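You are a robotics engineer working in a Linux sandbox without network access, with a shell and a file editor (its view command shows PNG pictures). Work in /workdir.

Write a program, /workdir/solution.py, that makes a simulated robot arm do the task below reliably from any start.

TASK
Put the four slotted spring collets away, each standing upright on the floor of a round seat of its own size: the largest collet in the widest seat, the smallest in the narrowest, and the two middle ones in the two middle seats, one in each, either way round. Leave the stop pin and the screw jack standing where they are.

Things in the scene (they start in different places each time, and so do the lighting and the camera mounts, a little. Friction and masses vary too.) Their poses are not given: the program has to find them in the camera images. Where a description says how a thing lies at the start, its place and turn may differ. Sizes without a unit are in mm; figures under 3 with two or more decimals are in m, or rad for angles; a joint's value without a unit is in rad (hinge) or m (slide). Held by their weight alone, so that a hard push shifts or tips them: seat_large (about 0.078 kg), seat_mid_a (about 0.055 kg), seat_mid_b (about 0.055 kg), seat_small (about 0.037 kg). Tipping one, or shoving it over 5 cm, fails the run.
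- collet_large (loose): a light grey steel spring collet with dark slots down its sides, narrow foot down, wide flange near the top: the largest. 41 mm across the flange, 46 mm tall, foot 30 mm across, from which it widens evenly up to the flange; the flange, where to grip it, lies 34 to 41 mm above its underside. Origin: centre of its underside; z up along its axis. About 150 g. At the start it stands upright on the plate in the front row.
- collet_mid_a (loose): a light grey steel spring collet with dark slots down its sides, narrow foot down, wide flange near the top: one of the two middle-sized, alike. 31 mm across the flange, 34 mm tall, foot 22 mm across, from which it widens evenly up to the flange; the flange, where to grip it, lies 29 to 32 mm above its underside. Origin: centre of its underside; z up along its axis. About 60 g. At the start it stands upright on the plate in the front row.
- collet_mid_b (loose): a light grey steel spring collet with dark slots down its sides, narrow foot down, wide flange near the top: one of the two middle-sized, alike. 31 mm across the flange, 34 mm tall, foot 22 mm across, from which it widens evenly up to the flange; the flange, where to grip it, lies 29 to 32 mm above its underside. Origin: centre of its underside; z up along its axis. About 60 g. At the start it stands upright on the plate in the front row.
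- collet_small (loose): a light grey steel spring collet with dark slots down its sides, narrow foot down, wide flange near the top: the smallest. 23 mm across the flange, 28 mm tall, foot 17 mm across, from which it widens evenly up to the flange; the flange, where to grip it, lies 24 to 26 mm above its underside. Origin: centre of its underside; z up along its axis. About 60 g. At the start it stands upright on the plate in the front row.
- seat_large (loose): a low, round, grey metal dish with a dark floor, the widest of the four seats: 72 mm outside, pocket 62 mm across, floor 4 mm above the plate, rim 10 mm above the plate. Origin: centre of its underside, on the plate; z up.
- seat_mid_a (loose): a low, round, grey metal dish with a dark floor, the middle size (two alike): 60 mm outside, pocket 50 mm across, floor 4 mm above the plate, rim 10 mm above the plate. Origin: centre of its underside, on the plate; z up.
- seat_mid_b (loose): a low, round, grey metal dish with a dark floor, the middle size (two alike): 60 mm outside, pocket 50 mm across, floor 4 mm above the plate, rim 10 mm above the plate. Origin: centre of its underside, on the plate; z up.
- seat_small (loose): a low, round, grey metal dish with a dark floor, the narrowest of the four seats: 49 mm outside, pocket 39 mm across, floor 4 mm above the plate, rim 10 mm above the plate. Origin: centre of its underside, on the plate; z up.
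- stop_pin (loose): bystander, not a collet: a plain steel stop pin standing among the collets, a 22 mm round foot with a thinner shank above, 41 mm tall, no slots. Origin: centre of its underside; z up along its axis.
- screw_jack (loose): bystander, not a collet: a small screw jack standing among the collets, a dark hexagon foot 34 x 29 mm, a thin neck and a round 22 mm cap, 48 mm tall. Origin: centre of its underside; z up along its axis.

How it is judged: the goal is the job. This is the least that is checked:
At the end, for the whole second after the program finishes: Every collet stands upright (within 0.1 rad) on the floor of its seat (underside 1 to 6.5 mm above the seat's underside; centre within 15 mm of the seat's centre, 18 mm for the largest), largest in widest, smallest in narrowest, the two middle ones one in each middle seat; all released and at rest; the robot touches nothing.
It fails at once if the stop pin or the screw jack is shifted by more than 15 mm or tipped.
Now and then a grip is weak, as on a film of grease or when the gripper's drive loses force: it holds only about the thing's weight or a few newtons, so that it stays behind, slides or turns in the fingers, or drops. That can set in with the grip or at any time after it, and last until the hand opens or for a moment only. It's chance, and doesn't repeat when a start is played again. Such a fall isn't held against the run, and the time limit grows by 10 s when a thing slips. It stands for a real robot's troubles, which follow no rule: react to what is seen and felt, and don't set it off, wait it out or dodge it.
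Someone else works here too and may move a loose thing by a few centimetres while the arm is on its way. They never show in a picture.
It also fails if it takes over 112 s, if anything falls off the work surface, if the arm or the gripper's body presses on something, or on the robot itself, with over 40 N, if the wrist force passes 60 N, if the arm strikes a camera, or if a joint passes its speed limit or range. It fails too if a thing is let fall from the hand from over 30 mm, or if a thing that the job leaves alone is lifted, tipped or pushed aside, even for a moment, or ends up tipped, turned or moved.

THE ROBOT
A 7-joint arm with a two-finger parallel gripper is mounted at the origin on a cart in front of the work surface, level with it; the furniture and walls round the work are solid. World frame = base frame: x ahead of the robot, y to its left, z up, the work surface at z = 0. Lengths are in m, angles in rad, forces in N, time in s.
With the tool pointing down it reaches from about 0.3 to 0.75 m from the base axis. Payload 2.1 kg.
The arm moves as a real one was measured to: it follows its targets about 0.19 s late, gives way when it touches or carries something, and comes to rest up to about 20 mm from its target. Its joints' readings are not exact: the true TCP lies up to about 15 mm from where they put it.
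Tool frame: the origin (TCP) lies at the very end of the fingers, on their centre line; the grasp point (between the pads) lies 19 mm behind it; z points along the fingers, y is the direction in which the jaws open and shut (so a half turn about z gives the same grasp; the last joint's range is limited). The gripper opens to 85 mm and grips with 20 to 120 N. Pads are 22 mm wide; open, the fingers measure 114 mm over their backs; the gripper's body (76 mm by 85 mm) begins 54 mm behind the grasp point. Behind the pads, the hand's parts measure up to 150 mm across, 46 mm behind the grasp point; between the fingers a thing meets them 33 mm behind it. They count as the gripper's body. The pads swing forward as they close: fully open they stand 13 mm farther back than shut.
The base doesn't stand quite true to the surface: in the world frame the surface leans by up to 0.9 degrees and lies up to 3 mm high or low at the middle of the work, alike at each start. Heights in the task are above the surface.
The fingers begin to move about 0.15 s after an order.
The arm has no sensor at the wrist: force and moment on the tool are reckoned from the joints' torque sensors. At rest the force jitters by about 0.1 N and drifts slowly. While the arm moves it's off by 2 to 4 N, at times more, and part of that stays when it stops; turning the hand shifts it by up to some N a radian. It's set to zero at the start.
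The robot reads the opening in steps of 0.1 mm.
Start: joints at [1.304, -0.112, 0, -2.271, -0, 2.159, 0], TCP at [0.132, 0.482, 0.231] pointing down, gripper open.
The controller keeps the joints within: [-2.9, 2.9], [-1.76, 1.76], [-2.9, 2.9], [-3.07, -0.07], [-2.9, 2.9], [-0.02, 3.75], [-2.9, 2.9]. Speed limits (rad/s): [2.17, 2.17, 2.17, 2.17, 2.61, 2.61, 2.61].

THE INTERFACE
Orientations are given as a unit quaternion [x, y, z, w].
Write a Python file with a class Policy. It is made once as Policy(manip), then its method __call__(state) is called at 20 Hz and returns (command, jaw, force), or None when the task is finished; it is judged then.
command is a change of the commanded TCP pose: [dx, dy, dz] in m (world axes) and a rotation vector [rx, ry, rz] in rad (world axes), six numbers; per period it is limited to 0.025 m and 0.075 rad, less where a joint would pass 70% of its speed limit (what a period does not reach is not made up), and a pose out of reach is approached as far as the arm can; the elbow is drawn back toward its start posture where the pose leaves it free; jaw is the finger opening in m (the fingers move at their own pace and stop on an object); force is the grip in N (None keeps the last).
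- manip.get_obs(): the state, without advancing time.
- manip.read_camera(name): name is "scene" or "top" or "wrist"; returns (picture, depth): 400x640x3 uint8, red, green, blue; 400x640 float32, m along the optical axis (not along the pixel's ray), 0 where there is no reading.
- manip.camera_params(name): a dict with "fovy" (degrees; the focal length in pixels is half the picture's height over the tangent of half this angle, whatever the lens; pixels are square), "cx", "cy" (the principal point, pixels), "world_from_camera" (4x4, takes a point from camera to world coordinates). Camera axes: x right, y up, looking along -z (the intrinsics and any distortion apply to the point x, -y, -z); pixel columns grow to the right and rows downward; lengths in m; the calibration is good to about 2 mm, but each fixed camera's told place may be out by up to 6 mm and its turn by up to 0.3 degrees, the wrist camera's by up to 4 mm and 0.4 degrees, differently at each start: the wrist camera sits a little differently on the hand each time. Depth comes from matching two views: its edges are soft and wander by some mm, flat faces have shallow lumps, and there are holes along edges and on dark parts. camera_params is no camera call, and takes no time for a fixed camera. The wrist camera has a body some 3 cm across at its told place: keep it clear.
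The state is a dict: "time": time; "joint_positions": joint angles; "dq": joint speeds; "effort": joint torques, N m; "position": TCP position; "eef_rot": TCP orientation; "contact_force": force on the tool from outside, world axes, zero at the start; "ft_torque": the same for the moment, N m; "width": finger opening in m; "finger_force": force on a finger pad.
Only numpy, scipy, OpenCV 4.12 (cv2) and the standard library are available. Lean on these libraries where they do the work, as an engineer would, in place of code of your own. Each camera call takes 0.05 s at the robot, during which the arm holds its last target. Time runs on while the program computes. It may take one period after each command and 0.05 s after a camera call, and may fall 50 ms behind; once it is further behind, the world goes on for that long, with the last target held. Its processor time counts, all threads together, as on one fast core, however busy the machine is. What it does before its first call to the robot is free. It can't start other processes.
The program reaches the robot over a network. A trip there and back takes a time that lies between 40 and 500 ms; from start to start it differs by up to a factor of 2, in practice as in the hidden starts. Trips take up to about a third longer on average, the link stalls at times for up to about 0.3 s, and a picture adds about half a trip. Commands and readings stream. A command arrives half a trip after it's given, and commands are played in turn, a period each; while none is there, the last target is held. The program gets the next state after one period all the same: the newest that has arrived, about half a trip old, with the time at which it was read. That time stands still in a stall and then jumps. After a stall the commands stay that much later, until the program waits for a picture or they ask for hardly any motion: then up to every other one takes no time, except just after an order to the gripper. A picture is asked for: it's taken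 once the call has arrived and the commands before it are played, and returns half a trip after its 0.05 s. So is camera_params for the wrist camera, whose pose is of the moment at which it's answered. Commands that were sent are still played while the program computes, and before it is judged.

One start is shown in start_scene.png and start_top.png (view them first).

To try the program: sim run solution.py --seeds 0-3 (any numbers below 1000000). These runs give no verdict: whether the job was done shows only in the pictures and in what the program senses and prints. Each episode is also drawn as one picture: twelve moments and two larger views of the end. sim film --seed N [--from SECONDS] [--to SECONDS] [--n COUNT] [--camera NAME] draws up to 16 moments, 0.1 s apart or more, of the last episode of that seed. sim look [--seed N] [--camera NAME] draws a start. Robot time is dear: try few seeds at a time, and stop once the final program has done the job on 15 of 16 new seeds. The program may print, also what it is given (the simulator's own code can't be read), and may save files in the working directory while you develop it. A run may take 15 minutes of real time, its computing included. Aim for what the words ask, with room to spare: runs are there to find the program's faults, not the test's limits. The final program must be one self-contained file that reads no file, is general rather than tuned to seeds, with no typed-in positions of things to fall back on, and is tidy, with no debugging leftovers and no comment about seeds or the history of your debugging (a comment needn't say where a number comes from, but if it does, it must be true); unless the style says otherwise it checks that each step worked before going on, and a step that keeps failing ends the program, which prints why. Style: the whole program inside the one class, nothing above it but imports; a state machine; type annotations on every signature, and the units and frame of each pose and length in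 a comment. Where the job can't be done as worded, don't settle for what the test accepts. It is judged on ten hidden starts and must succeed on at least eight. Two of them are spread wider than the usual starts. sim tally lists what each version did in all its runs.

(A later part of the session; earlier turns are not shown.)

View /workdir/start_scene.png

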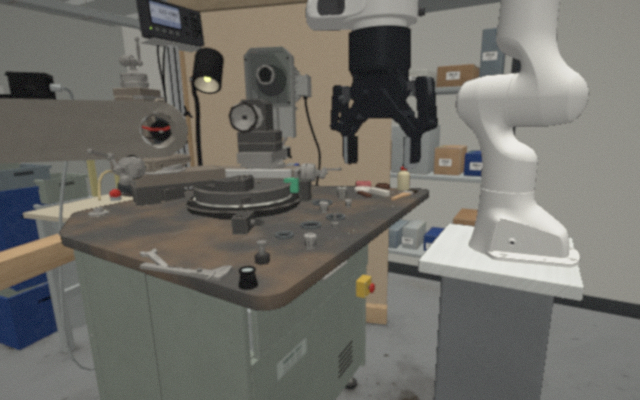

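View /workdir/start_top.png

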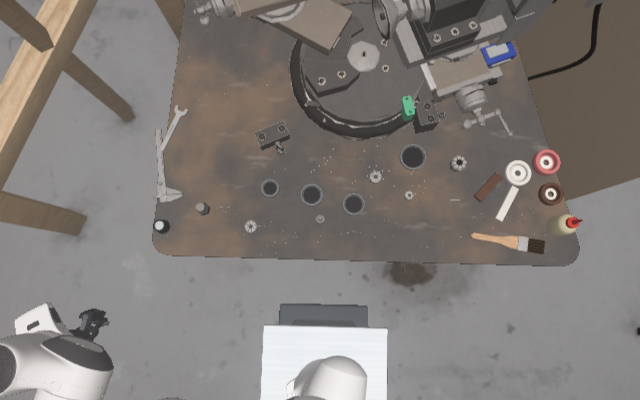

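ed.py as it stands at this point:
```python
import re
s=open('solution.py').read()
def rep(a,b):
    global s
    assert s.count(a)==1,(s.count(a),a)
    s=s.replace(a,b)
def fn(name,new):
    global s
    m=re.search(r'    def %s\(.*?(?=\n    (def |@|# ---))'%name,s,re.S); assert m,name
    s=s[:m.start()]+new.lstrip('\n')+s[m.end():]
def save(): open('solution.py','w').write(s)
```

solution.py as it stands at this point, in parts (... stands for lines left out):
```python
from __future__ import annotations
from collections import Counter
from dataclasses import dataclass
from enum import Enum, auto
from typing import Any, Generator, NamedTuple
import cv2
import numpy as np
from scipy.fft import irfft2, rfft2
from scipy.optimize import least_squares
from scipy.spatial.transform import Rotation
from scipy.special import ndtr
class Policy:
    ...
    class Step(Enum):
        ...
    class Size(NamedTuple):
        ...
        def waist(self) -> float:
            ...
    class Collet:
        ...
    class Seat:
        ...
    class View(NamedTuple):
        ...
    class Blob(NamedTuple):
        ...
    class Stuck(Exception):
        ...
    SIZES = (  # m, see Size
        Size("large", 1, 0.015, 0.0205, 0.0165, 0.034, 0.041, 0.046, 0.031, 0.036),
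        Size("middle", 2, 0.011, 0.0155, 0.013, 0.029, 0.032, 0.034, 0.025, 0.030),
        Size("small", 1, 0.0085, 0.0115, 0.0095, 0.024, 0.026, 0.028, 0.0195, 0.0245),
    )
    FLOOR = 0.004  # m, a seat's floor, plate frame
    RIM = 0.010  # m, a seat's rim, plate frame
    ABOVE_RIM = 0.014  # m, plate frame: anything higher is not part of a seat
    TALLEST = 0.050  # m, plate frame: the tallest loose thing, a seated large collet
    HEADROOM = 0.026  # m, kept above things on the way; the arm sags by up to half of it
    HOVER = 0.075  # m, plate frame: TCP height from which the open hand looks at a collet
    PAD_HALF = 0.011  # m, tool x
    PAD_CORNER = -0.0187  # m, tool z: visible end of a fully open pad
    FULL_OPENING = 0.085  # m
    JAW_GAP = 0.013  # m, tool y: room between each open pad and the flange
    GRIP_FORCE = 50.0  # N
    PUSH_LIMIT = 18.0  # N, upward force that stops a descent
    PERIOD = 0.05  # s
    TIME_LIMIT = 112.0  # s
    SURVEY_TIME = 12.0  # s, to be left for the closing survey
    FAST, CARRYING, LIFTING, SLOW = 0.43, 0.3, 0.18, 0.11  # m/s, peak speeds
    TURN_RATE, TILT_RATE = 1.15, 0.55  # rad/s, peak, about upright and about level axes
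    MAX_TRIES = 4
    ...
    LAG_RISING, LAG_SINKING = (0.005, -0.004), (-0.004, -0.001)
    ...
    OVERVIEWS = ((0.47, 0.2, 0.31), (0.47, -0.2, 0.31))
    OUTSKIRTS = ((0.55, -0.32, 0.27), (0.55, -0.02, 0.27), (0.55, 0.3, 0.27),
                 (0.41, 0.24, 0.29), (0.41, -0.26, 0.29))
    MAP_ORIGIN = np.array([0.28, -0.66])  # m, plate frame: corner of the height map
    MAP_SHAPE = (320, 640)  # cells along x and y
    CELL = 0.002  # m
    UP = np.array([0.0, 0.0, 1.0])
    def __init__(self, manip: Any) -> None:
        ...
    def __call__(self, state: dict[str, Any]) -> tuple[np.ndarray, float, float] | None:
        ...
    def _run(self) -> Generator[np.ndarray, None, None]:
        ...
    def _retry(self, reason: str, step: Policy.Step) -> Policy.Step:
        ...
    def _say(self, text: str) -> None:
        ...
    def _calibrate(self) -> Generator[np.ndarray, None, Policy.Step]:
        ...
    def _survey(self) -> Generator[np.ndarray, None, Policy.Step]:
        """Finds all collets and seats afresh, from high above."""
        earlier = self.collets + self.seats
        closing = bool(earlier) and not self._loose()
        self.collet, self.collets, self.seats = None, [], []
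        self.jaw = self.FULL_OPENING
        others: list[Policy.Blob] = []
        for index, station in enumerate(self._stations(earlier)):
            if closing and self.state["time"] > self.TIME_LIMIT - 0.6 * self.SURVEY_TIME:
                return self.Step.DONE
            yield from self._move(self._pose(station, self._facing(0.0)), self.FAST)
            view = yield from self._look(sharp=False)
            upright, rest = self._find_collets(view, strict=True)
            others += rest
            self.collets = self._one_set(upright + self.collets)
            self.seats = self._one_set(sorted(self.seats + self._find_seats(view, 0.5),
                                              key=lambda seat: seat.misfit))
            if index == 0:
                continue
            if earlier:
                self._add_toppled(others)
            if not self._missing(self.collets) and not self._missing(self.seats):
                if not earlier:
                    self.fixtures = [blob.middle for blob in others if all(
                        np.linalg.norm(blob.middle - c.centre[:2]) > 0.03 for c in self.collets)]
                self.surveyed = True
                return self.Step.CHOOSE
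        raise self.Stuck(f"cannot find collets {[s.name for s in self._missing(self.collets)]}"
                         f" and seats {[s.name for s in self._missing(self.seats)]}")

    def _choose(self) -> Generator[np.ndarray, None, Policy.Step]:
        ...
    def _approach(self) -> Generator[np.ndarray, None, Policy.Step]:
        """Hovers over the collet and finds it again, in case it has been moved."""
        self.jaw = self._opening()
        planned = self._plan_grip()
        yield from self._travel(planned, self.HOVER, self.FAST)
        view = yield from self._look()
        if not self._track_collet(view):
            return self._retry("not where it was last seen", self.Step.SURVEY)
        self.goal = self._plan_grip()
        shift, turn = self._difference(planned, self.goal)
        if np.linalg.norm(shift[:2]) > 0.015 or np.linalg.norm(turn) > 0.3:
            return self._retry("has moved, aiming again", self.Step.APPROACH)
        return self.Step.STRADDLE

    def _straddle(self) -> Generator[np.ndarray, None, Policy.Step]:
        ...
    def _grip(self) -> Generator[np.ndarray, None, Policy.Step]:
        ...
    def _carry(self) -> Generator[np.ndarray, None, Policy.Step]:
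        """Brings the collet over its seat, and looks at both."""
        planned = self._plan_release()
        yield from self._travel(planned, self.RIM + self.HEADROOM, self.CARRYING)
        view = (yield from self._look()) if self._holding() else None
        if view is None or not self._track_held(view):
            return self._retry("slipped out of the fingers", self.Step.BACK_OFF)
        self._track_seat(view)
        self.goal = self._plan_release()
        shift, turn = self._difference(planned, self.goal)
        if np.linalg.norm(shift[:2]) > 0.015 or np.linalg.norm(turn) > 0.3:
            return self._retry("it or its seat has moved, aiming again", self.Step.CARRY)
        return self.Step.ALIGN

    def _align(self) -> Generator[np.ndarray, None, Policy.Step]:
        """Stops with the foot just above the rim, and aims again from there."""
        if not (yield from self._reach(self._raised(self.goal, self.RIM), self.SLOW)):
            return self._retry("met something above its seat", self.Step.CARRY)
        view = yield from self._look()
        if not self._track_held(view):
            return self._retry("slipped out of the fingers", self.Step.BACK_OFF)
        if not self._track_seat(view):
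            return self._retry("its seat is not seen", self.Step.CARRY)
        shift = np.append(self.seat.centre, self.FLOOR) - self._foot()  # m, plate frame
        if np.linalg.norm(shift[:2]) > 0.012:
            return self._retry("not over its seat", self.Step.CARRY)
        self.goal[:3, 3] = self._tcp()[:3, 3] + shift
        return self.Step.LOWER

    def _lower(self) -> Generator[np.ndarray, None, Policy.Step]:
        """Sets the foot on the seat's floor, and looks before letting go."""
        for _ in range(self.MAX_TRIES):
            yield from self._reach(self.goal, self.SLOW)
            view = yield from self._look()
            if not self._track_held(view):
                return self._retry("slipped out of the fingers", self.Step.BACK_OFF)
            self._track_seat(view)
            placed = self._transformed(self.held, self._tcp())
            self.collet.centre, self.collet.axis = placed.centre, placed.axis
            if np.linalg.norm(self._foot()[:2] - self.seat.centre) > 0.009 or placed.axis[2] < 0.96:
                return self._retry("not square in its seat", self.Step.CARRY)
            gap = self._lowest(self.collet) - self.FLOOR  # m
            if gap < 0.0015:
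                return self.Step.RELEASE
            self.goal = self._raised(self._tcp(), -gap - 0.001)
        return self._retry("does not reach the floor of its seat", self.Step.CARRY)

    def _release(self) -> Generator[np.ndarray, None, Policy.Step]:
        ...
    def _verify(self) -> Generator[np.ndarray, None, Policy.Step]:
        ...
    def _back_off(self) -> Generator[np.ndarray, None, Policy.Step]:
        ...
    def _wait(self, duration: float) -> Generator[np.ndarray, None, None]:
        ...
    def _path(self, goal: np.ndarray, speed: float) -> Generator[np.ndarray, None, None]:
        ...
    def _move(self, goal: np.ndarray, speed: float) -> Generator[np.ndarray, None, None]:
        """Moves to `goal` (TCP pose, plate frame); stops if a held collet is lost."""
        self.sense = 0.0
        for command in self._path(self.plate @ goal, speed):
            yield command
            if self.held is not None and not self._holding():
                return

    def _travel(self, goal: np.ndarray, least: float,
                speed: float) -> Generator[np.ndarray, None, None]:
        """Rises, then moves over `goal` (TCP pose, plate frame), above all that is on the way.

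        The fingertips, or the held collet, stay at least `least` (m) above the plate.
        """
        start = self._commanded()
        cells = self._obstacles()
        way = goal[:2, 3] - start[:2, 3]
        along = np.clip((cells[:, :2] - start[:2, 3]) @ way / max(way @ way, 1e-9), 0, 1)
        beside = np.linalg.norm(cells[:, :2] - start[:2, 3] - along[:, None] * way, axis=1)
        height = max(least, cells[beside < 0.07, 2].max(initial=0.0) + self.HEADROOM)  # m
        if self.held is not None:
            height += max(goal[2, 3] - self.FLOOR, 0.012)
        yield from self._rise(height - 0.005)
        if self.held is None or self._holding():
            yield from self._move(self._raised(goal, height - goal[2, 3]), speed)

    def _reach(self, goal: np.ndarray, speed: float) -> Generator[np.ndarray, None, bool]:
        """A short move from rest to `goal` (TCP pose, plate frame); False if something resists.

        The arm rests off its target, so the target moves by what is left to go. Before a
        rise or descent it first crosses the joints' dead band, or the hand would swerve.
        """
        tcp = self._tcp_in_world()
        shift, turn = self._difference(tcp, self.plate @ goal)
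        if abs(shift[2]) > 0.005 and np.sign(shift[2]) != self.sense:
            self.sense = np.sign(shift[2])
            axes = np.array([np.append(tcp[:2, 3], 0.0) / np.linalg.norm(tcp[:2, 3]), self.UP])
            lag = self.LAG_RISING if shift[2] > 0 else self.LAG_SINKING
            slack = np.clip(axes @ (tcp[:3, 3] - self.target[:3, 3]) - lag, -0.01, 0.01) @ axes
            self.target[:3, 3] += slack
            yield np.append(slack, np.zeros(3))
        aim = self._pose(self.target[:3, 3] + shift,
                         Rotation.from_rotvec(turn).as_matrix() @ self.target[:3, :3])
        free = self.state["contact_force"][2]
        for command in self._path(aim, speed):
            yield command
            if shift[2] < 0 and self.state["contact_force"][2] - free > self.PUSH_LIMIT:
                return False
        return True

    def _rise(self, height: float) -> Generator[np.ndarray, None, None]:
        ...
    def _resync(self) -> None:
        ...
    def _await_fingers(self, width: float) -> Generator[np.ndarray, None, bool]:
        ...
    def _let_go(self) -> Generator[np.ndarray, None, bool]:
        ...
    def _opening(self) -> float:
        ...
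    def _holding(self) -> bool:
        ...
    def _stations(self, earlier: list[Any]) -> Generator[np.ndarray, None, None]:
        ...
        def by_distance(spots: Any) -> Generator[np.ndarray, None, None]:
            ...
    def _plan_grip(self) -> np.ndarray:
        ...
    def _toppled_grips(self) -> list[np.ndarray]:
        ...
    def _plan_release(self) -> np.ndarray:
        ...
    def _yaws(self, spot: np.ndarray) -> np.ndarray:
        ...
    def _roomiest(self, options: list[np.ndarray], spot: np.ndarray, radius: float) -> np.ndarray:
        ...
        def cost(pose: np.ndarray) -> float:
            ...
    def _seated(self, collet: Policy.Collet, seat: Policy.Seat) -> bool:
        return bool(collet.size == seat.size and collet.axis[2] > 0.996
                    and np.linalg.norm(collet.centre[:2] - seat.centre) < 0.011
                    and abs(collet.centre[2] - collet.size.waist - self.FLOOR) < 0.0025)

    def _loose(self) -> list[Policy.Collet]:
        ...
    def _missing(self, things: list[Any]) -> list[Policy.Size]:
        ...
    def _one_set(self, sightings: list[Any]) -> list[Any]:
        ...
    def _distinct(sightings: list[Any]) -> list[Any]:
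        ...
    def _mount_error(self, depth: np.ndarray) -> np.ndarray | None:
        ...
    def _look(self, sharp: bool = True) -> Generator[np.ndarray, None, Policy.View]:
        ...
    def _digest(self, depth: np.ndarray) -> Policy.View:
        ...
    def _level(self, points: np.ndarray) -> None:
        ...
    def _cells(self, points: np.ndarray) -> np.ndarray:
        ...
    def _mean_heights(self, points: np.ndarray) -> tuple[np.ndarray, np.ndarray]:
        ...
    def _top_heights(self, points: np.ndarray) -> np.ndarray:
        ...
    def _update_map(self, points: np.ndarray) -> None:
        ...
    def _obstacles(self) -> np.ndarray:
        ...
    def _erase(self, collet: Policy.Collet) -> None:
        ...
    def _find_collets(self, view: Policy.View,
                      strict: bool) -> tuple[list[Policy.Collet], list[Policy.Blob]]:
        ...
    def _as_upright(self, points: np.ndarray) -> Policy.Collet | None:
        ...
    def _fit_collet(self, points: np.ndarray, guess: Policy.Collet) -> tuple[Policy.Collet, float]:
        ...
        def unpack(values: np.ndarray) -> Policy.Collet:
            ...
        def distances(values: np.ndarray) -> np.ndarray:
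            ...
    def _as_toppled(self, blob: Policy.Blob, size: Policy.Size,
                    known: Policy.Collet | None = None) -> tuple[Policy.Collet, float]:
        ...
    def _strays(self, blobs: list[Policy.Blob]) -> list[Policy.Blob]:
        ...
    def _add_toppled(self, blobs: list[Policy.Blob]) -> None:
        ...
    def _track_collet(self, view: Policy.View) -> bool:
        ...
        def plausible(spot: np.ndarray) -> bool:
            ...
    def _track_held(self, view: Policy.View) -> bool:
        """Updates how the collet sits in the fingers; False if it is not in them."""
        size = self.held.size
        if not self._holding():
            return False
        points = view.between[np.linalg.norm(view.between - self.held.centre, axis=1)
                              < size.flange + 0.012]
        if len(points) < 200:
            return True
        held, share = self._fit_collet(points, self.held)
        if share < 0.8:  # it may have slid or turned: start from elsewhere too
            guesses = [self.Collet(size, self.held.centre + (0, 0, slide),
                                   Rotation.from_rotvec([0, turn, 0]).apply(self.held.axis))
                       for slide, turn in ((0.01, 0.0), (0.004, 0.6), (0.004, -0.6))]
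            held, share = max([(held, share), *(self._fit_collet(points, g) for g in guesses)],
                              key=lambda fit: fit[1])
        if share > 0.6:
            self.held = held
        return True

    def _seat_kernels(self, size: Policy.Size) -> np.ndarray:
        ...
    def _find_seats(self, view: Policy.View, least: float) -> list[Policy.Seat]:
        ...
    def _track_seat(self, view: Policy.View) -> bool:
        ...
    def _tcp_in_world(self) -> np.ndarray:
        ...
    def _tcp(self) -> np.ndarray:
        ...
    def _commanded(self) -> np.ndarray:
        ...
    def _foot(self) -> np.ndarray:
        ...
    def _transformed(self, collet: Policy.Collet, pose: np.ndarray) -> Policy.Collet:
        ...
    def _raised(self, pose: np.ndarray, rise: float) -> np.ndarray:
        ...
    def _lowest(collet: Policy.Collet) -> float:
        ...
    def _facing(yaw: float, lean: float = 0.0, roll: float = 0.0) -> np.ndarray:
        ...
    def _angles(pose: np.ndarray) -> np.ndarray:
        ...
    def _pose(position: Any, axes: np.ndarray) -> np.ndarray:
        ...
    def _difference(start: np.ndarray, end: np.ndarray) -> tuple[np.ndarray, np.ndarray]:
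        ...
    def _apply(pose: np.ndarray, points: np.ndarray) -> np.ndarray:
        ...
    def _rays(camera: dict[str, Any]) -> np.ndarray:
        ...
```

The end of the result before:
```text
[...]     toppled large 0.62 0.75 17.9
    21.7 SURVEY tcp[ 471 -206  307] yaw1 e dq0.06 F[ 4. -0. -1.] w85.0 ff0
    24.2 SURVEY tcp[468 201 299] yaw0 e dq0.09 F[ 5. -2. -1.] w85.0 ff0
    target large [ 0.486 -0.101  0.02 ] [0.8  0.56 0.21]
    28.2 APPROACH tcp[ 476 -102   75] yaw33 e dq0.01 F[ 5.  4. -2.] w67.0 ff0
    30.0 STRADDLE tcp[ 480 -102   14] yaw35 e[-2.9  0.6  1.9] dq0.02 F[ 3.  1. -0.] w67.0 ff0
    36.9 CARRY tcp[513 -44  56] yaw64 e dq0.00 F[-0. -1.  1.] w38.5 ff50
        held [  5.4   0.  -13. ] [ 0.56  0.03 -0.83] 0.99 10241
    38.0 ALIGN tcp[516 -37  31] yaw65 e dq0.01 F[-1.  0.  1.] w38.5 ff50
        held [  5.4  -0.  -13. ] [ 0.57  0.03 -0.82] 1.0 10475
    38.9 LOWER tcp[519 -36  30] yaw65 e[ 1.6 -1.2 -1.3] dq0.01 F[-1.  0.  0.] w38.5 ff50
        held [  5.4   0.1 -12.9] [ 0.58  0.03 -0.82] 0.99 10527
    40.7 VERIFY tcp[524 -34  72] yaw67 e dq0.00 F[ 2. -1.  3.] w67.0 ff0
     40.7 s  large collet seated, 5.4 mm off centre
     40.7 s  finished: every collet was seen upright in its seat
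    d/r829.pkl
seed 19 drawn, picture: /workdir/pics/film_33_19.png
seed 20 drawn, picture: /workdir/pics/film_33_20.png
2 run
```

```bash
cd /workdir; python3 - <<'E'
from ed import *
import ed
rep('''        if not self._track_seat(view):
            return self._retry("its seat is not seen", self.Step.CARRY)
''','''        leaning = abs(self._angles(self.goal)[1]) > 0.3  # then the collet may hide its seat
        if not self._track_seat(view) and not leaning:
            return self._retry("its seat is not seen", self.Step.CARRY)
''')
rep('''before letting go."""
''','''before letting go."""
        free = self.state["contact_force"][2]
''')
rep('''            self.goal = self._raised(self._tcp(), -gap - 0.001)
''','''            if self.state["contact_force"][2] - free > self.PUSH_LIMIT / 2:
                break
            self.goal = self._raised(self._tcp(), -gap - 0.001)
''')
rep('''            if shift[2] < 0 and self.state["contact_force"][2] - free > self.PUSH_LIMIT:
                return False
''','''            pushing = self.state["contact_force"][2] - free > self.PUSH_LIMIT
            if shift[2] < 0 and (pushing or self._dropped()):
                return False
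''')
rep('''        """A short move from rest to `goal` (TCP pose, plate frame); False if something resists.

        The arm rests off''','''        """A short move from rest to `goal` (TCP pose, plate frame); False if it is cut short.

        A descent stops when something resists or the collet is lost. The arm rests off''')
rep('''The arm rests off its target, so the target moves by what is left to go. Before a
        rise or descent it first crosses the joints' dead band, or the hand would swerve.
''','''The arm rests off its
        target, so the target moves by what is left to go; before a rise or descent it first
        crosses the joints' dead band, or the hand would swerve.
''')
rep("            if self.held is not None and not self._holding():\n","            if self._dropped():\n")
rep("        if self.held is None or self._holding():\n","        if not self._dropped():\n")
fn('_holding','''
    def _dropped(self) -> bool:
        """Whether the fingers have closed past the collet they were holding."""
        return self.held is not None and self.state["width"] < self.held.size.flange
''')
rep("view = (yield from self._look()) if self._holding() else None","view = None if self._dropped() else (yield from self._look())")
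rep("        if not self._holding():\n            return False","        if self._dropped():\n            return False")
rep('"met something above its seat"','"stopped short above its seat"')
rep('''        height = max(least, cells[beside < 0.07, 2].max(initial=0.0) + self.HEADROOM)  # m
''','''        lean = max(abs(self._angles(pose)[1]) for pose in (start, goal))
        passed = cells[beside < 0.07 + 0.12 * np.sin(lean), 2]  # m, plate frame
        height = max(least, passed.max(initial=0.0) + self.HEADROOM)  # m, plate frame
''')
rep('"it or its seat has moved, aiming again"','"aiming again at its seat"')
rep('"has moved, aiming again"','"aiming again at it"')
rep("- seat.centre) < 0.011","- seat.centre) < 0.013")
rep('''                self.surveyed = True
''','''                self.surveyed = True
                if closing and self._loose():
                    return self._retry("a collet has not stayed seated", self.Step.CHOOSE)
''')
save()
E
awk 'length>100{print FILENAME": "FNR": "length}' solution.py; cat solution.py
```

```text
solution.py: 921: 102
solution.py: 956: 101
from __future__ import annotations

from collections import Counter
from dataclasses import dataclass
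from enum import Enum, auto
from typing import Any, Generator, NamedTuple

import cv2
import numpy as np
from scipy.fft import irfft2, rfft2
from scipy.optimize import least_squares
from scipy.spatial.transform import Rotation
from scipy.special import ndtr


class Policy:
    """Stands four collets in their seats, guided by the wrist camera.

    Lengths are in m, angles in rad, forces in N and times in s. The frames are:
      world: the robot's base frame, as its joint readings give it;
      plate: the world frame levelled on the plate as last seen, so z is height above it;
      tool:  origin at the TCP, z along the fingers, y along the jaws' travel.
    A pose is a 4x4 matrix. Each state is a generator that yields one command a period
    and returns the next state.
    """

    class Step(Enum):
        CALIBRATE = auto()
        SURVEY = auto()
        CHOOSE = auto()
        APPROACH = auto()
        STRADDLE = auto()
        GRIP = auto()
        CARRY = auto()
        ALIGN = auto()
        LOWER = auto()
        RELEASE = auto()
        VERIFY = auto()
        BACK_OFF = auto()
        DONE = auto()

    class Size(NamedTuple):
        """A collet and its seat: radii, and heights above the collet's underside, in m."""
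        name: str
        count: int
        foot: float
        flange: float
        crown: float
        flange_low: float
        flange_high: float
        height: float
        pocket: float
        outside: float

        @property
        def waist(self) -> float:
            """Height of the middle of the flange above the underside, m."""
            return (self.flange_low + self.flange_high) / 2

    @dataclass(eq=False)
    class Collet:
        size: Policy.Size
        centre: np.ndarray  # middle of the flange, m, plate frame (tool frame while held)
        axis: np.ndarray  # unit vector from foot to top, same frame

    @dataclass(eq=False)
    class Seat:
        size: Policy.Size
        centre: np.ndarray  # x, y, m, plate frame
        misfit: float  # rms height error of the match, m

    class View(NamedTuple):
        """The usable pixels of one wrist picture, without the hand."""
        points: np.ndarray  # n x 3, m, plate frame
        fringe: np.ndarray  # n flags: next to the hand or to the picture's border
        between: np.ndarray  # m x 3, m, tool frame: what lies between the pads

    class Blob(NamedTuple):
        """Something of about a collet's size that stands out from the plate."""
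        points: np.ndarray  # n x 3, m, plate frame
        middle: np.ndarray  # x, y, m, plate frame
        whole: bool  # neither the hand nor the picture's border cuts it

    class Stuck(Exception):
        """A step keeps failing, or the job cannot be finished."""

    SIZES = (  # m, see Size
        Size("large", 1, 0.015, 0.0205, 0.0165, 0.034, 0.041, 0.046, 0.031, 0.036),
        Size("middle", 2, 0.011, 0.0155, 0.013, 0.029, 0.032, 0.034, 0.025, 0.030),
        Size("small", 1, 0.0085, 0.0115, 0.0095, 0.024, 0.026, 0.028, 0.0195, 0.0245),
    )
    FLOOR = 0.004  # m, a seat's floor, plate frame
    RIM = 0.010  # m, a seat's rim, plate frame
    ABOVE_RIM = 0.014  # m, plate frame: anything higher is not part of a seat
    TALLEST = 0.050  # m, plate frame: the tallest loose thing, a seated large collet
    HEADROOM = 0.026  # m, kept above things on the way; the arm sags by up to half of it
    HOVER = 0.075  # m, plate frame: TCP height from which the open hand looks at a collet

    PAD_HALF = 0.011  # m, tool x
    PAD_CORNER = -0.0187  # m, tool z: visible end of a fully open pad
    FULL_OPENING = 0.085  # m
    JAW_GAP = 0.013  # m, tool y: room between each open pad and the flange
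    GRIP_FORCE = 50.0  # N
    PUSH_LIMIT = 18.0  # N, upward force that stops a descent

    PERIOD = 0.05  # s
    TIME_LIMIT = 112.0  # s
    SURVEY_TIME = 12.0  # s, to be left for the closing survey
    FAST, CARRYING, LIFTING, SLOW = 0.43, 0.3, 0.18, 0.11  # m/s, peak speeds
    TURN_RATE, TILT_RATE = 1.15, 0.55  # rad/s, peak, about upright and about level axes
    MAX_TRIES = 4
    # Where joint friction leaves the TCP from its target: outward and upward, m, world frame.
    LAG_RISING, LAG_SINKING = (0.005, -0.004), (-0.004, -0.001)

    # TCP viewpoints, m, plate frame; the outskirts are visited only if something is missing.
    OVERVIEWS = ((0.47, 0.2, 0.31), (0.47, -0.2, 0.31))
    OUTSKIRTS = ((0.55, -0.32, 0.27), (0.55, -0.02, 0.27), (0.55, 0.3, 0.27),
                 (0.41, 0.24, 0.29), (0.41, -0.26, 0.29))
    MAP_ORIGIN = np.array([0.28, -0.66])  # m, plate frame: corner of the height map
    MAP_SHAPE = (320, 640)  # cells along x and y
    CELL = 0.002  # m
    UP = np.array([0.0, 0.0, 1.0])

    def __init__(self, manip: Any) -> None:
        cv2.setNumThreads(1)
        self.manip = manip
        self.state: dict[str, Any] = {}
        self.target = np.eye(4)  # commanded TCP pose, world frame
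        self.sense = 0.0  # +1 after a straight rise, -1 after a straight descent
        self.mount = np.eye(4)  # wrist camera pose, tool frame
        self.plate = np.eye(4)  # plate frame's pose, world frame
        self.rays = np.empty(0)  # wrist pixels at a depth of 1 m, camera frame
        self.machinery = np.zeros(self.MAP_SHAPE)  # heights of tall fixed things, m, world frame
        self.heights = np.zeros(self.MAP_SHAPE)  # heights as last seen, m, plate frame
        self.seat_kernels = [self._seat_kernels(size) for size in self.SIZES]
        self.jaw = self.FULL_OPENING  # commanded opening, m
        self.collets: list[Policy.Collet] = []
        self.seats: list[Policy.Seat] = []
        self.fixtures: list[np.ndarray] = []  # x, y of things to leave alone, m, plate frame
        self.collet: Policy.Collet | None = None  # the one being put away
        self.seat: Policy.Seat | None = None  # where it goes
        self.held: Policy.Collet | None = None  # the same collet in the tool frame
        self.goal = np.eye(4)  # TCP pose at which to grip or to release, plate frame
        self.surveyed = False  # nothing has been touched since the last survey
        self.failures: Counter[tuple[str, str]] = Counter()
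        self.machine = self._run()

    def __call__(self, state: dict[str, Any]) -> tuple[np.ndarray, float, float] | None:
        self.state = state
        command = next(self.machine, None)
        return None if command is None else (command, self.jaw, self.GRIP_FORCE)

    # ------------------------------------------------------------------ state machine

    def _run(self) -> Generator[np.ndarray, None, None]:
        step = self.Step.CALIBRATE
        try:
            while step is not self.Step.DONE:
                step = yield from getattr(self, f"_{step.name.lower()}")()
            self._say("finished: every collet was seen upright in its seat")
        except self.Stuck as reason:
            self._say(f"giving up in {step.name}: {reason}")
        yield from self._wait(0.2)

    def _retry(self, reason: str, step: Policy.Step) -> Policy.Step:
        """Counts a failure and goes on to `step`, unless it has happened too often."""
        subject = f"{self.collet.size.name} collet" if self.collet else "survey"
        self.failures[subject, reason] += 1
        if self.failures[subject, reason] >= self.MAX_TRIES:
            raise self.Stuck(f"{subject}: {reason}, {self.MAX_TRIES} times")
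        self._say(f"{subject}: {reason}")
        return step

    def _say(self, text: str) -> None:
        print(f"{self.state['time']:5.1f} s  {text}")

    def _calibrate(self) -> Generator[np.ndarray, None, Policy.Step]:
        """Maps the tall machinery, and corrects the wrist camera's told place by the pads."""
        self.target = self._tcp_in_world()
        top = self.manip.camera_params("top")
        depth = self.manip.read_camera("top")[1]
        points = self._apply(top["world_from_camera"], self._rays(top) * depth[..., None])
        self.machinery = self._top_heights(
            points[(depth > 0) & (points[..., 2] > self.TALLEST + 0.01)])

        wrist = self.manip.camera_params("wrist")
        self.rays = self._rays(wrist)
        self.mount = np.linalg.inv(self.target) @ wrist["world_from_camera"]
        while (error := self._mount_error(self.manip.read_camera("wrist")[1])) is None:
            self._retry("the pads are not seen", self.Step.CALIBRATE)
            yield from self._wait(0.1)
        self.mount[:3, 3] -= error
        return self.Step.SURVEY

    def _survey(self) -> Generator[np.ndarray, None, Policy.Step]:
        """Finds all collets and seats afresh, from high above."""
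        earlier = self.collets + self.seats
        closing = bool(earlier) and not self._loose()
        self.collet, self.collets, self.seats = None, [], []
        self.jaw = self.FULL_OPENING
        others: list[Policy.Blob] = []
        for index, station in enumerate(self._stations(earlier)):
            if closing and self.state["time"] > self.TIME_LIMIT - 0.6 * self.SURVEY_TIME:
                return self.Step.DONE
            yield from self._move(self._pose(station, self._facing(0.0)), self.FAST)
            view = yield from self._look(sharp=False)
            upright, rest = self._find_collets(view, strict=True)
            others += rest
            self.collets = self._one_set(upright + self.collets)
            self.seats = self._one_set(sorted(self.seats + self._find_seats(view, 0.5),
                                              key=lambda seat: seat.misfit))
            if index == 0:
                continue
            if earlier:
                self._add_toppled(others)
            if not self._missing(self.collets) and not self._missing(self.seats):
                if not earlier:
                    self.fixtures = [blob.middle for blob in others if all(
                        np.linalg.norm(blob.middle - c.centre[:2]) > 0.03 for c in self.collets)]
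                self.surveyed = True
                if closing and self._loose():
                    return self._retry("a collet has not stayed seated", self.Step.CHOOSE)
                return self.Step.CHOOSE
        raise self.Stuck(f"cannot find collets {[s.name for s in self._missing(self.collets)]}"
                         f" and seats {[s.name for s in self._missing(self.seats)]}")

    def _choose(self) -> Generator[np.ndarray, None, Policy.Step]:
        """Takes the collet and free seat with the shortest way, or ends the job."""
        yield from ()
        here = self._commanded()[:2, 3]
        loose = self._loose()
        if not loose:
            late = self.state["time"] > self.TIME_LIMIT - self.SURVEY_TIME
            return self.Step.DONE if self.surveyed or late else self.Step.SURVEY
        jobs = [(c, s) for c in loose for s in self.seats if s.size == c.size and not any(
            np.linalg.norm(other.centre[:2] - s.centre) < s.size.outside
            for other in self.collets if other is not c)]
        if not jobs:
            return self._retry("the seats that are left are blocked", self.Step.SURVEY)
        self.collet, self.seat = min(jobs, key=lambda job: (
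            np.linalg.norm(job[0].centre[:2] - here)
            + 2 * np.linalg.norm(job[0].centre[:2] - job[1].centre)))
        self.surveyed = False
        return self.Step.APPROACH

    def _approach(self) -> Generator[np.ndarray, None, Policy.Step]:
        """Hovers over the collet and finds it again, in case it has been moved."""
        self.jaw = self._opening()
        planned = self._plan_grip()
        yield from self._travel(planned, self.HOVER, self.FAST)
        view = yield from self._look()
        if not self._track_collet(view):
            return self._retry("not where it was last seen", self.Step.SURVEY)
        self.goal = self._plan_grip()
        shift, turn = self._difference(planned, self.goal)
        if np.linalg.norm(shift[:2]) > 0.015 or np.linalg.norm(turn) > 0.3:
            return self._retry("aiming again at it", self.Step.APPROACH)
        return self.Step.STRADDLE

    def _straddle(self) -> Generator[np.ndarray, None, Policy.Step]:
        """Lowers the open fingers round the flange and centres them on it."""
        for _ in range(self.MAX_TRIES + 1):
            if not (yield from self._reach(self.goal, self.SLOW)):
                return self._retry("the fingers met something", self.Step.BACK_OFF)
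            view = yield from self._look()
            before = self.collet.centre
            if not self._track_collet(view) or np.linalg.norm(self.collet.centre - before) > 0.01:
                return self._retry("not between the fingers", self.Step.BACK_OFF)
            self.goal[:3, 3] += self.collet.centre - before
            tcp = self._tcp()
            error = (self.goal[:3, 3] - tcp[:3, 3]) @ tcp[:3, :3]  # m, tool frame
            if np.all(np.abs(error) < (0.004, 0.0025, 0.003)):
                return self.Step.GRIP
        return self._retry("the fingers will not centre", self.Step.BACK_OFF)

    def _grip(self) -> Generator[np.ndarray, None, Policy.Step]:
        """Closes the fingers and checks that they stopped on the flange."""
        self.held = self._transformed(self.collet, np.linalg.inv(self._tcp()))
        self.held.centre[1] = 0.0
        self.jaw = 0.0
        yield from self._await_fingers(2 * self.collet.size.flange + 0.003)
        if not -0.006 < self.state["width"] - 2 * self.collet.size.flange < 0.004:
            return self._retry("the fingers did not stop on the flange", self.Step.BACK_OFF)
        self._erase(self.collet)
        return self.Step.CARRY

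    def _carry(self) -> Generator[np.ndarray, None, Policy.Step]:
        """Brings the collet over its seat, and looks at both."""
        planned = self._plan_release()
        yield from self._travel(planned, self.RIM + self.HEADROOM, self.CARRYING)
        view = None if self._dropped() else (yield from self._look())
        if view is None or not self._track_held(view):
            return self._retry("slipped out of the fingers", self.Step.BACK_OFF)
        self._track_seat(view)
        self.goal = self._plan_release()
        shift, turn = self._difference(planned, self.goal)
        if np.linalg.norm(shift[:2]) > 0.015 or np.linalg.norm(turn) > 0.3:
            return self._retry("aiming again at its seat", self.Step.CARRY)
        return self.Step.ALIGN

    def _align(self) -> Generator[np.ndarray, None, Policy.Step]:
        """Stops with the foot just above the rim, and aims again from there."""
        if not (yield from self._reach(self._raised(self.goal, self.RIM), self.SLOW)):
            return self._retry("stopped short above its seat", self.Step.CARRY)
        view = yield from self._look()
        if not self._track_held(view):
            return self._retry("slipped out of the fingers", self.Step.BACK_OFF)
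< truncated lines 310-737 >
....heights, (column, row), int(collet.size.flange / self.CELL) + 5, 0, -1)

    def _find_collets(self, view: Policy.View,
                      strict: bool) -> tuple[list[Policy.Collet], list[Policy.Blob]]:
        """The upright collets in a view (plate frame), and the other things of such size.

        If `strict`, a thing that is not seen whole does not count as a collet.
        """
        tall = view.points[:, 2] > self.ABOVE_RIM
        points, fringe = view.points[tall], view.fringe[tall]
        cells = self._cells(points)
        mask = np.zeros(self.MAP_SHAPE, np.uint8)
        mask.flat[cells] = 1
        mask = cv2.morphologyEx(mask, cv2.MORPH_CLOSE, np.ones((3, 3), np.uint8))
        count, labels, stats, _ = cv2.connectedComponentsWithStats(mask)
        owner = labels.ravel()[cells]
        collets, others = [], []
        for label in range(1, count):
            if stats[label, cv2.CC_STAT_AREA] < 25 or stats[label, 2:4].max() * self.CELL > 0.11:
                continue
            mine = owner == label
            blob = self.Blob(points[mine], points[mine, :2].mean(axis=0), not fringe[mine].any())
            collet = self._as_upright(blob.points) if blob.whole or not strict else None
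            if collet is None:
                others.append(blob)
            else:
                collets.append(collet)
        return collets, others

    def _as_upright(self, points: np.ndarray) -> Policy.Collet | None:
        """A blob (m, plate frame) as an upright collet: a round, level top of the right size."""
        head = points[points[:, 2] > np.percentile(points[:, 2], 95) - 0.0065]
        outline = cv2.convexHull(1000 * head[:, :2].astype(np.float32))  # mm
        moments = cv2.moments(outline)
        if moments["m00"] < 150:
            return None
        middle = np.array([moments["m10"], moments["m01"]]) / moments["m00"] / 1000
        radius = np.sqrt(moments["m00"] / np.pi) / 1000
        out = np.linalg.norm(head[:, :2] - middle, axis=1) / radius
        face = head[(out > 0.5) & (out < 0.8)]
        if len(face) < 15 or cv2.minEnclosingCircle(outline)[1] / 1000 > radius + 0.003:
            return None
        basis = np.column_stack([face[:, :2] - middle, np.ones(len(face))])
        if np.hypot(*np.linalg.lstsq(basis, face[:, 2], rcond=None)[0][:2]) > 0.15:
            return None
        top = np.median(face[:, 2])
        for size in self.SIZES:
            underside = top - size.height
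            # The depth's soft edges take about 2 mm off the radius.
            if (abs(radius + 0.002 - size.flange) < 0.0024
                    and min(abs(underside), abs(underside - self.FLOOR)) < 0.0019):
                return self.Collet(size, np.append(middle, underside + size.waist), self.UP)
        return None

    def _fit_collet(self, points: np.ndarray, guess: Policy.Collet) -> tuple[Policy.Collet, float]:
        """Fits a collet's surface to `points` (m, frame of `guess`); also the share that fits."""
        size = guess.size
        points = points[::max(len(points) // 350, 1)].astype(float)
        profile = np.array([(0, 0), (size.foot, 0), (size.flange - 0.001, size.flange_low),
                            (size.flange - 0.0005, size.flange_high), (size.crown, size.height),
                            (0, size.height)]) - (0, size.waist)  # radius, height, m
        edges = np.diff(profile, axis=0)
        normals = edges[:, ::-1] * (1, -1) / np.linalg.norm(edges, axis=1)[:, None]
        offsets = np.sum(normals * profile[:-1], axis=1)
        across = np.linalg.svd(guess.axis[None])[2][1:]

        def unpack(values: np.ndarray) -> Policy.Collet:
            axis = guess.axis + values[3:] @ across
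            return self.Collet(size, guess.centre + 0.02 * values[:3], axis / np.linalg.norm(axis))

        def distances(values: np.ndarray) -> np.ndarray:
            collet = unpack(values)
            height = (points - collet.centre) @ collet.axis
            radius = np.linalg.norm(points - collet.centre - np.outer(height, collet.axis), axis=1)
            outer = (np.column_stack([radius, height]) @ normals.T - offsets).max(axis=1)
            in_bore = (radius < 0.45 * size.flange) & (outer < 0)
            return 1000 * np.where(in_bore, np.maximum(outer, -0.0012), outer)  # mm

        fit = least_squares(distances, np.zeros(5), loss="soft_l1", f_scale=0.7,
                            max_nfev=20, ftol=1e-3, diff_step=1e-3)
        return unpack(fit.x), float(np.mean(np.abs(fit.fun) < 1.5))

    def _as_toppled(self, blob: Policy.Blob, size: Policy.Size,
                    known: Policy.Collet | None = None) -> tuple[Policy.Collet, float]:
        """A blob as a collet in any attitude (plate frame), and the share of it that fits.

        The attitude it was `known` to have, or else an upright one, is kept if it fits well.
        """
        peak = np.percentile(blob.points[:, 2], 98)
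        waist = peak - size.height + size.waist
        upright = self.Collet(size, np.append(blob.middle, waist), self.UP)
        spread = np.linalg.eigh(np.cov(blob.points[:, :2].T))[1].T
        lying = [self.Collet(size, np.append(blob.middle + 0.25 * size.height * heading,
                                             peak - size.flange), np.append(0.99 * heading, 0.14))
                 for heading in (*spread, *-spread)]
        fits = []
        for guess in ([known] if known else []) + [upright] + lying:
            collet, share = self._fit_collet(blob.points, guess)
            # It must rest on something, and its head must be wider than a pin's or a jack's.
            head = blob.points[(blob.points - collet.centre) @ collet.axis > -0.3 * size.waist]
            sound = (-0.003 < self._lowest(collet) < self.RIM and len(head) > 20
                     and np.ptp(head[:, :2], axis=0).max() > 1.25 * size.flange)
            fits.append((collet, share if sound else 0.0))
            if fits[-1][1] > 0.9 and guess not in lying:
                break
        return max(fits, key=lambda fit: fit[1])

    def _strays(self, blobs: list[Policy.Blob]) -> list[Policy.Blob]:
        """The blobs that are none of the things to be left alone."""
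        return [blob for blob in blobs
                if all(np.linalg.norm(blob.middle - spot) > 0.015 for spot in self.fixtures)]

    def _add_toppled(self, blobs: list[Policy.Blob]) -> None:
        """Looks for the missing collets among the blobs that were seen whole."""
        for size in self._missing(self.collets):
            fits = [self._as_toppled(blob, size) for blob in self._strays(blobs) if blob.whole]
            collet, share = max(fits, key=lambda fit: fit[1], default=(None, 0.0))
            if share > 0.8:
                self.collets = self._distinct([*self.collets, collet])

    def _track_collet(self, view: Policy.View) -> bool:
        """Updates the present collet from a close view; False if it is not there."""
        collet = self.collet
        upright, others = self._find_collets(view, strict=False)

        def plausible(spot: np.ndarray) -> bool:
            """Whether `spot` (x, y, m, plate frame) is near by, and not another collet's."""
            return np.linalg.norm(spot - collet.centre[:2]) < 0.07 and all(
                np.linalg.norm(spot - c.centre[:2]) > 0.02 for c in self.collets if c is not collet)

        seen = [c for c in upright if c.size == collet.size and plausible(c.centre[:2])]
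        if not seen:
            fits = [self._as_toppled(blob, collet.size, collet) for blob in self._strays(others)
                    if plausible(blob.middle)]
            seen = [fit for fit, share in fits if share > 0.8]
        if not seen:
            return False
        found = min(seen, key=lambda c: np.linalg.norm(c.centre - collet.centre))
        if np.linalg.norm(found.centre - collet.centre) > 0.015:
            self._erase(collet)
            self._update_map(view.points)
        collet.centre, collet.axis = found.centre, found.axis
        return True

    def _track_held(self, view: Policy.View) -> bool:
        """Updates how the collet sits in the fingers; False if it is not in them."""
        size = self.held.size
        if self._dropped():
            return False
        points = view.between[np.linalg.norm(view.between - self.held.centre, axis=1)
                              < size.flange + 0.012]
        if len(points) < 200:
            return True
        held, share = self._fit_collet(points, self.held)
        if share < 0.8:  # it may have slid or turned: start from elsewhere too
            guesses = [self.Collet(size, self.held.centre + (0, 0, slide),
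                                   Rotation.from_rotvec([0, turn, 0]).apply(self.held.axis))
                       for slide, turn in ((0.01, 0.0), (0.004, 0.6), (0.004, -0.6))]
            held, share = max([(held, share), *(self._fit_collet(points, g) for g in guesses)],
                              key=lambda fit: fit[1])
        if share > 0.6:
            self.held = held
        return True

    def _seat_kernels(self, size: Policy.Size) -> np.ndarray:
        """Spectra, on the map's grid, of a seat's extent, its rim, its profile and its square."""
        rows, columns = (np.fft.fftfreq(n, 1 / n) * self.CELL for n in self.MAP_SHAPE)
        radius = np.hypot(rows[:, None], columns)  # m
        band = (radius > size.pocket - 0.007) & (radius < size.outside + 0.006)
        rim = (radius > size.pocket) & (radius < size.outside)
        soft = 0.0016  # m, blur of the depth's edges
        profile = band * (self.FLOOR + (self.RIM - self.FLOOR) * ndtr((radius - size.pocket) / soft)
                          - self.RIM * ndtr((radius - size.outside) / soft))  # m
        return rfft2(np.array([band, rim / rim.sum(), profile, profile ** 2], np.float32))

    def _find_seats(self, view: Policy.View, least: float) -> list[Policy.Seat]:
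        """Seats that show at `least` that share of their rim, best match of profile first."""
        height, seen = self._mean_heights(view.points[view.points[:, 2] < self.ABOVE_RIM])
        ones, heights, squares = rfft2(np.array([seen, height, height ** 2], np.float32))
        found = []
        for size, (band, rim, profile, square) in zip(self.SIZES, self.seat_kernels):
            error, count, shown = irfft2(np.array(
                [squares * band - 2 * heights * profile + ones * square, ones * band, ones * rim]))
            misfit = np.sqrt(np.maximum(error, 0) / np.maximum(count, 1))  # m
            misfit[shown < least] = 1.0
            best = (misfit < 0.0021) & (misfit == cv2.erode(misfit, np.ones((15, 15), np.uint8)))
            found += [self.Seat(size, self.MAP_ORIGIN + (cell + 0.5) * self.CELL, misfit[tuple(cell)])
                      for cell in np.argwhere(best)]
        return self._distinct(sorted(found, key=lambda seat: seat.misfit))

    def _track_seat(self, view: Policy.View) -> bool:
        """Updates the present seat from a close view; False if it is not there."""
        seen = [s for s in self._find_seats(view, 0.25) if s.size == self.seat.size
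                and np.linalg.norm(s.centre - self.seat.centre) < 0.07
                and all(np.linalg.norm(s.centre - other.centre) > 0.025
                        for other in self.seats if other is not self.seat)]
        if seen:
            self.seat.centre = seen[0].centre
        return bool(seen)

    # ----------------------------------------------------------------------- geometry

    def _tcp_in_world(self) -> np.ndarray:
        """The measured TCP pose, world frame."""
        return self._pose(self.state["position"],
                          Rotation.from_quat(self.state["eef_rot"]).as_matrix())

    def _tcp(self) -> np.ndarray:
        """The measured TCP pose, plate frame."""
        return np.linalg.inv(self.plate) @ self._tcp_in_world()

    def _commanded(self) -> np.ndarray:
        """The commanded TCP pose, plate frame."""
        return np.linalg.inv(self.plate) @ self.target

    def _foot(self) -> np.ndarray:
        """The middle of the held collet's underside, m, plate frame."""
        return self._apply(self._tcp(), self.held.centre - self.held.size.waist * self.held.axis)

    def _transformed(self, collet: Policy.Collet, pose: np.ndarray) -> Policy.Collet:
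        """`collet` in another frame, given its present frame's `pose` in that one."""
        return self.Collet(collet.size, self._apply(pose, collet.centre), pose[:3, :3] @ collet.axis)

    def _raised(self, pose: np.ndarray, rise: float) -> np.ndarray:
        """`pose` (plate frame) lifted by `rise` (m)."""
        return self._pose(pose[:3, 3] + rise * self.UP, pose[:3, :3])

    @staticmethod
    def _lowest(collet: Policy.Collet) -> float:
        """Height (m) of the lowest point of a collet given in the plate frame."""
        size, cos = collet.size, collet.axis[2]
        sin = np.sqrt(max(1 - cos * cos, 0.0))
        rings = ((0.0, size.foot), (size.waist, size.flange), (size.height, size.crown))
        return min(collet.centre[2] + (z - size.waist) * cos - r * sin for z, r in rings)

    @staticmethod
    def _facing(yaw: float, lean: float = 0.0, roll: float = 0.0) -> np.ndarray:
        """Tool axes (plate or world frame): down, x toward `yaw`, the hand leaning that way."""
        return Rotation.from_euler("ZYX", (yaw, lean, np.pi + roll)).as_matrix()

    @staticmethod
    def _angles(pose: np.ndarray) -> np.ndarray:
        """Yaw, lean and roll (rad) of a TCP pose in its frame: the inverse of `_facing`."""
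        return Rotation.from_matrix(pose[:3, :3] * (1, -1, -1)).as_euler("ZYX")

    @staticmethod
    def _pose(position: Any, axes: np.ndarray) -> np.ndarray:
        """The pose with a `position` (m) and 3x3 `axes`, in whichever frame they share."""
        pose = np.eye(4)
        pose[:3, :3], pose[:3, 3] = axes, position
        return pose

    @staticmethod
    def _difference(start: np.ndarray, end: np.ndarray) -> tuple[np.ndarray, np.ndarray]:
        """Shift (m) and rotation vector (rad) between two poses, in the frame they share."""
        return (end[:3, 3] - start[:3, 3],
                Rotation.from_matrix(end[:3, :3] @ start[:3, :3].T).as_rotvec())

    @staticmethod
    def _apply(pose: np.ndarray, points: np.ndarray) -> np.ndarray:
        """Takes `points` (..., 3; m) from a frame into the one its `pose` is given in."""
        if points.size == 0:
            return points
        return cv2.transform(points.reshape(1, -1, 3), pose[:3]).reshape(points.shape)

    @staticmethod
    def _rays(camera: dict[str, Any]) -> np.ndarray:
        """Each pixel's point at a depth of 1 m, camera frame."""
        focal = 200 / np.tan(np.radians(camera["fovy"]) / 2)  # pixels
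        row, column = np.mgrid[:400, :640]
        return np.dstack([(column - camera["cx"]) / focal, (camera["cy"] - row) / focal,
                          -np.ones(row.shape)]).astype(np.float32)
```

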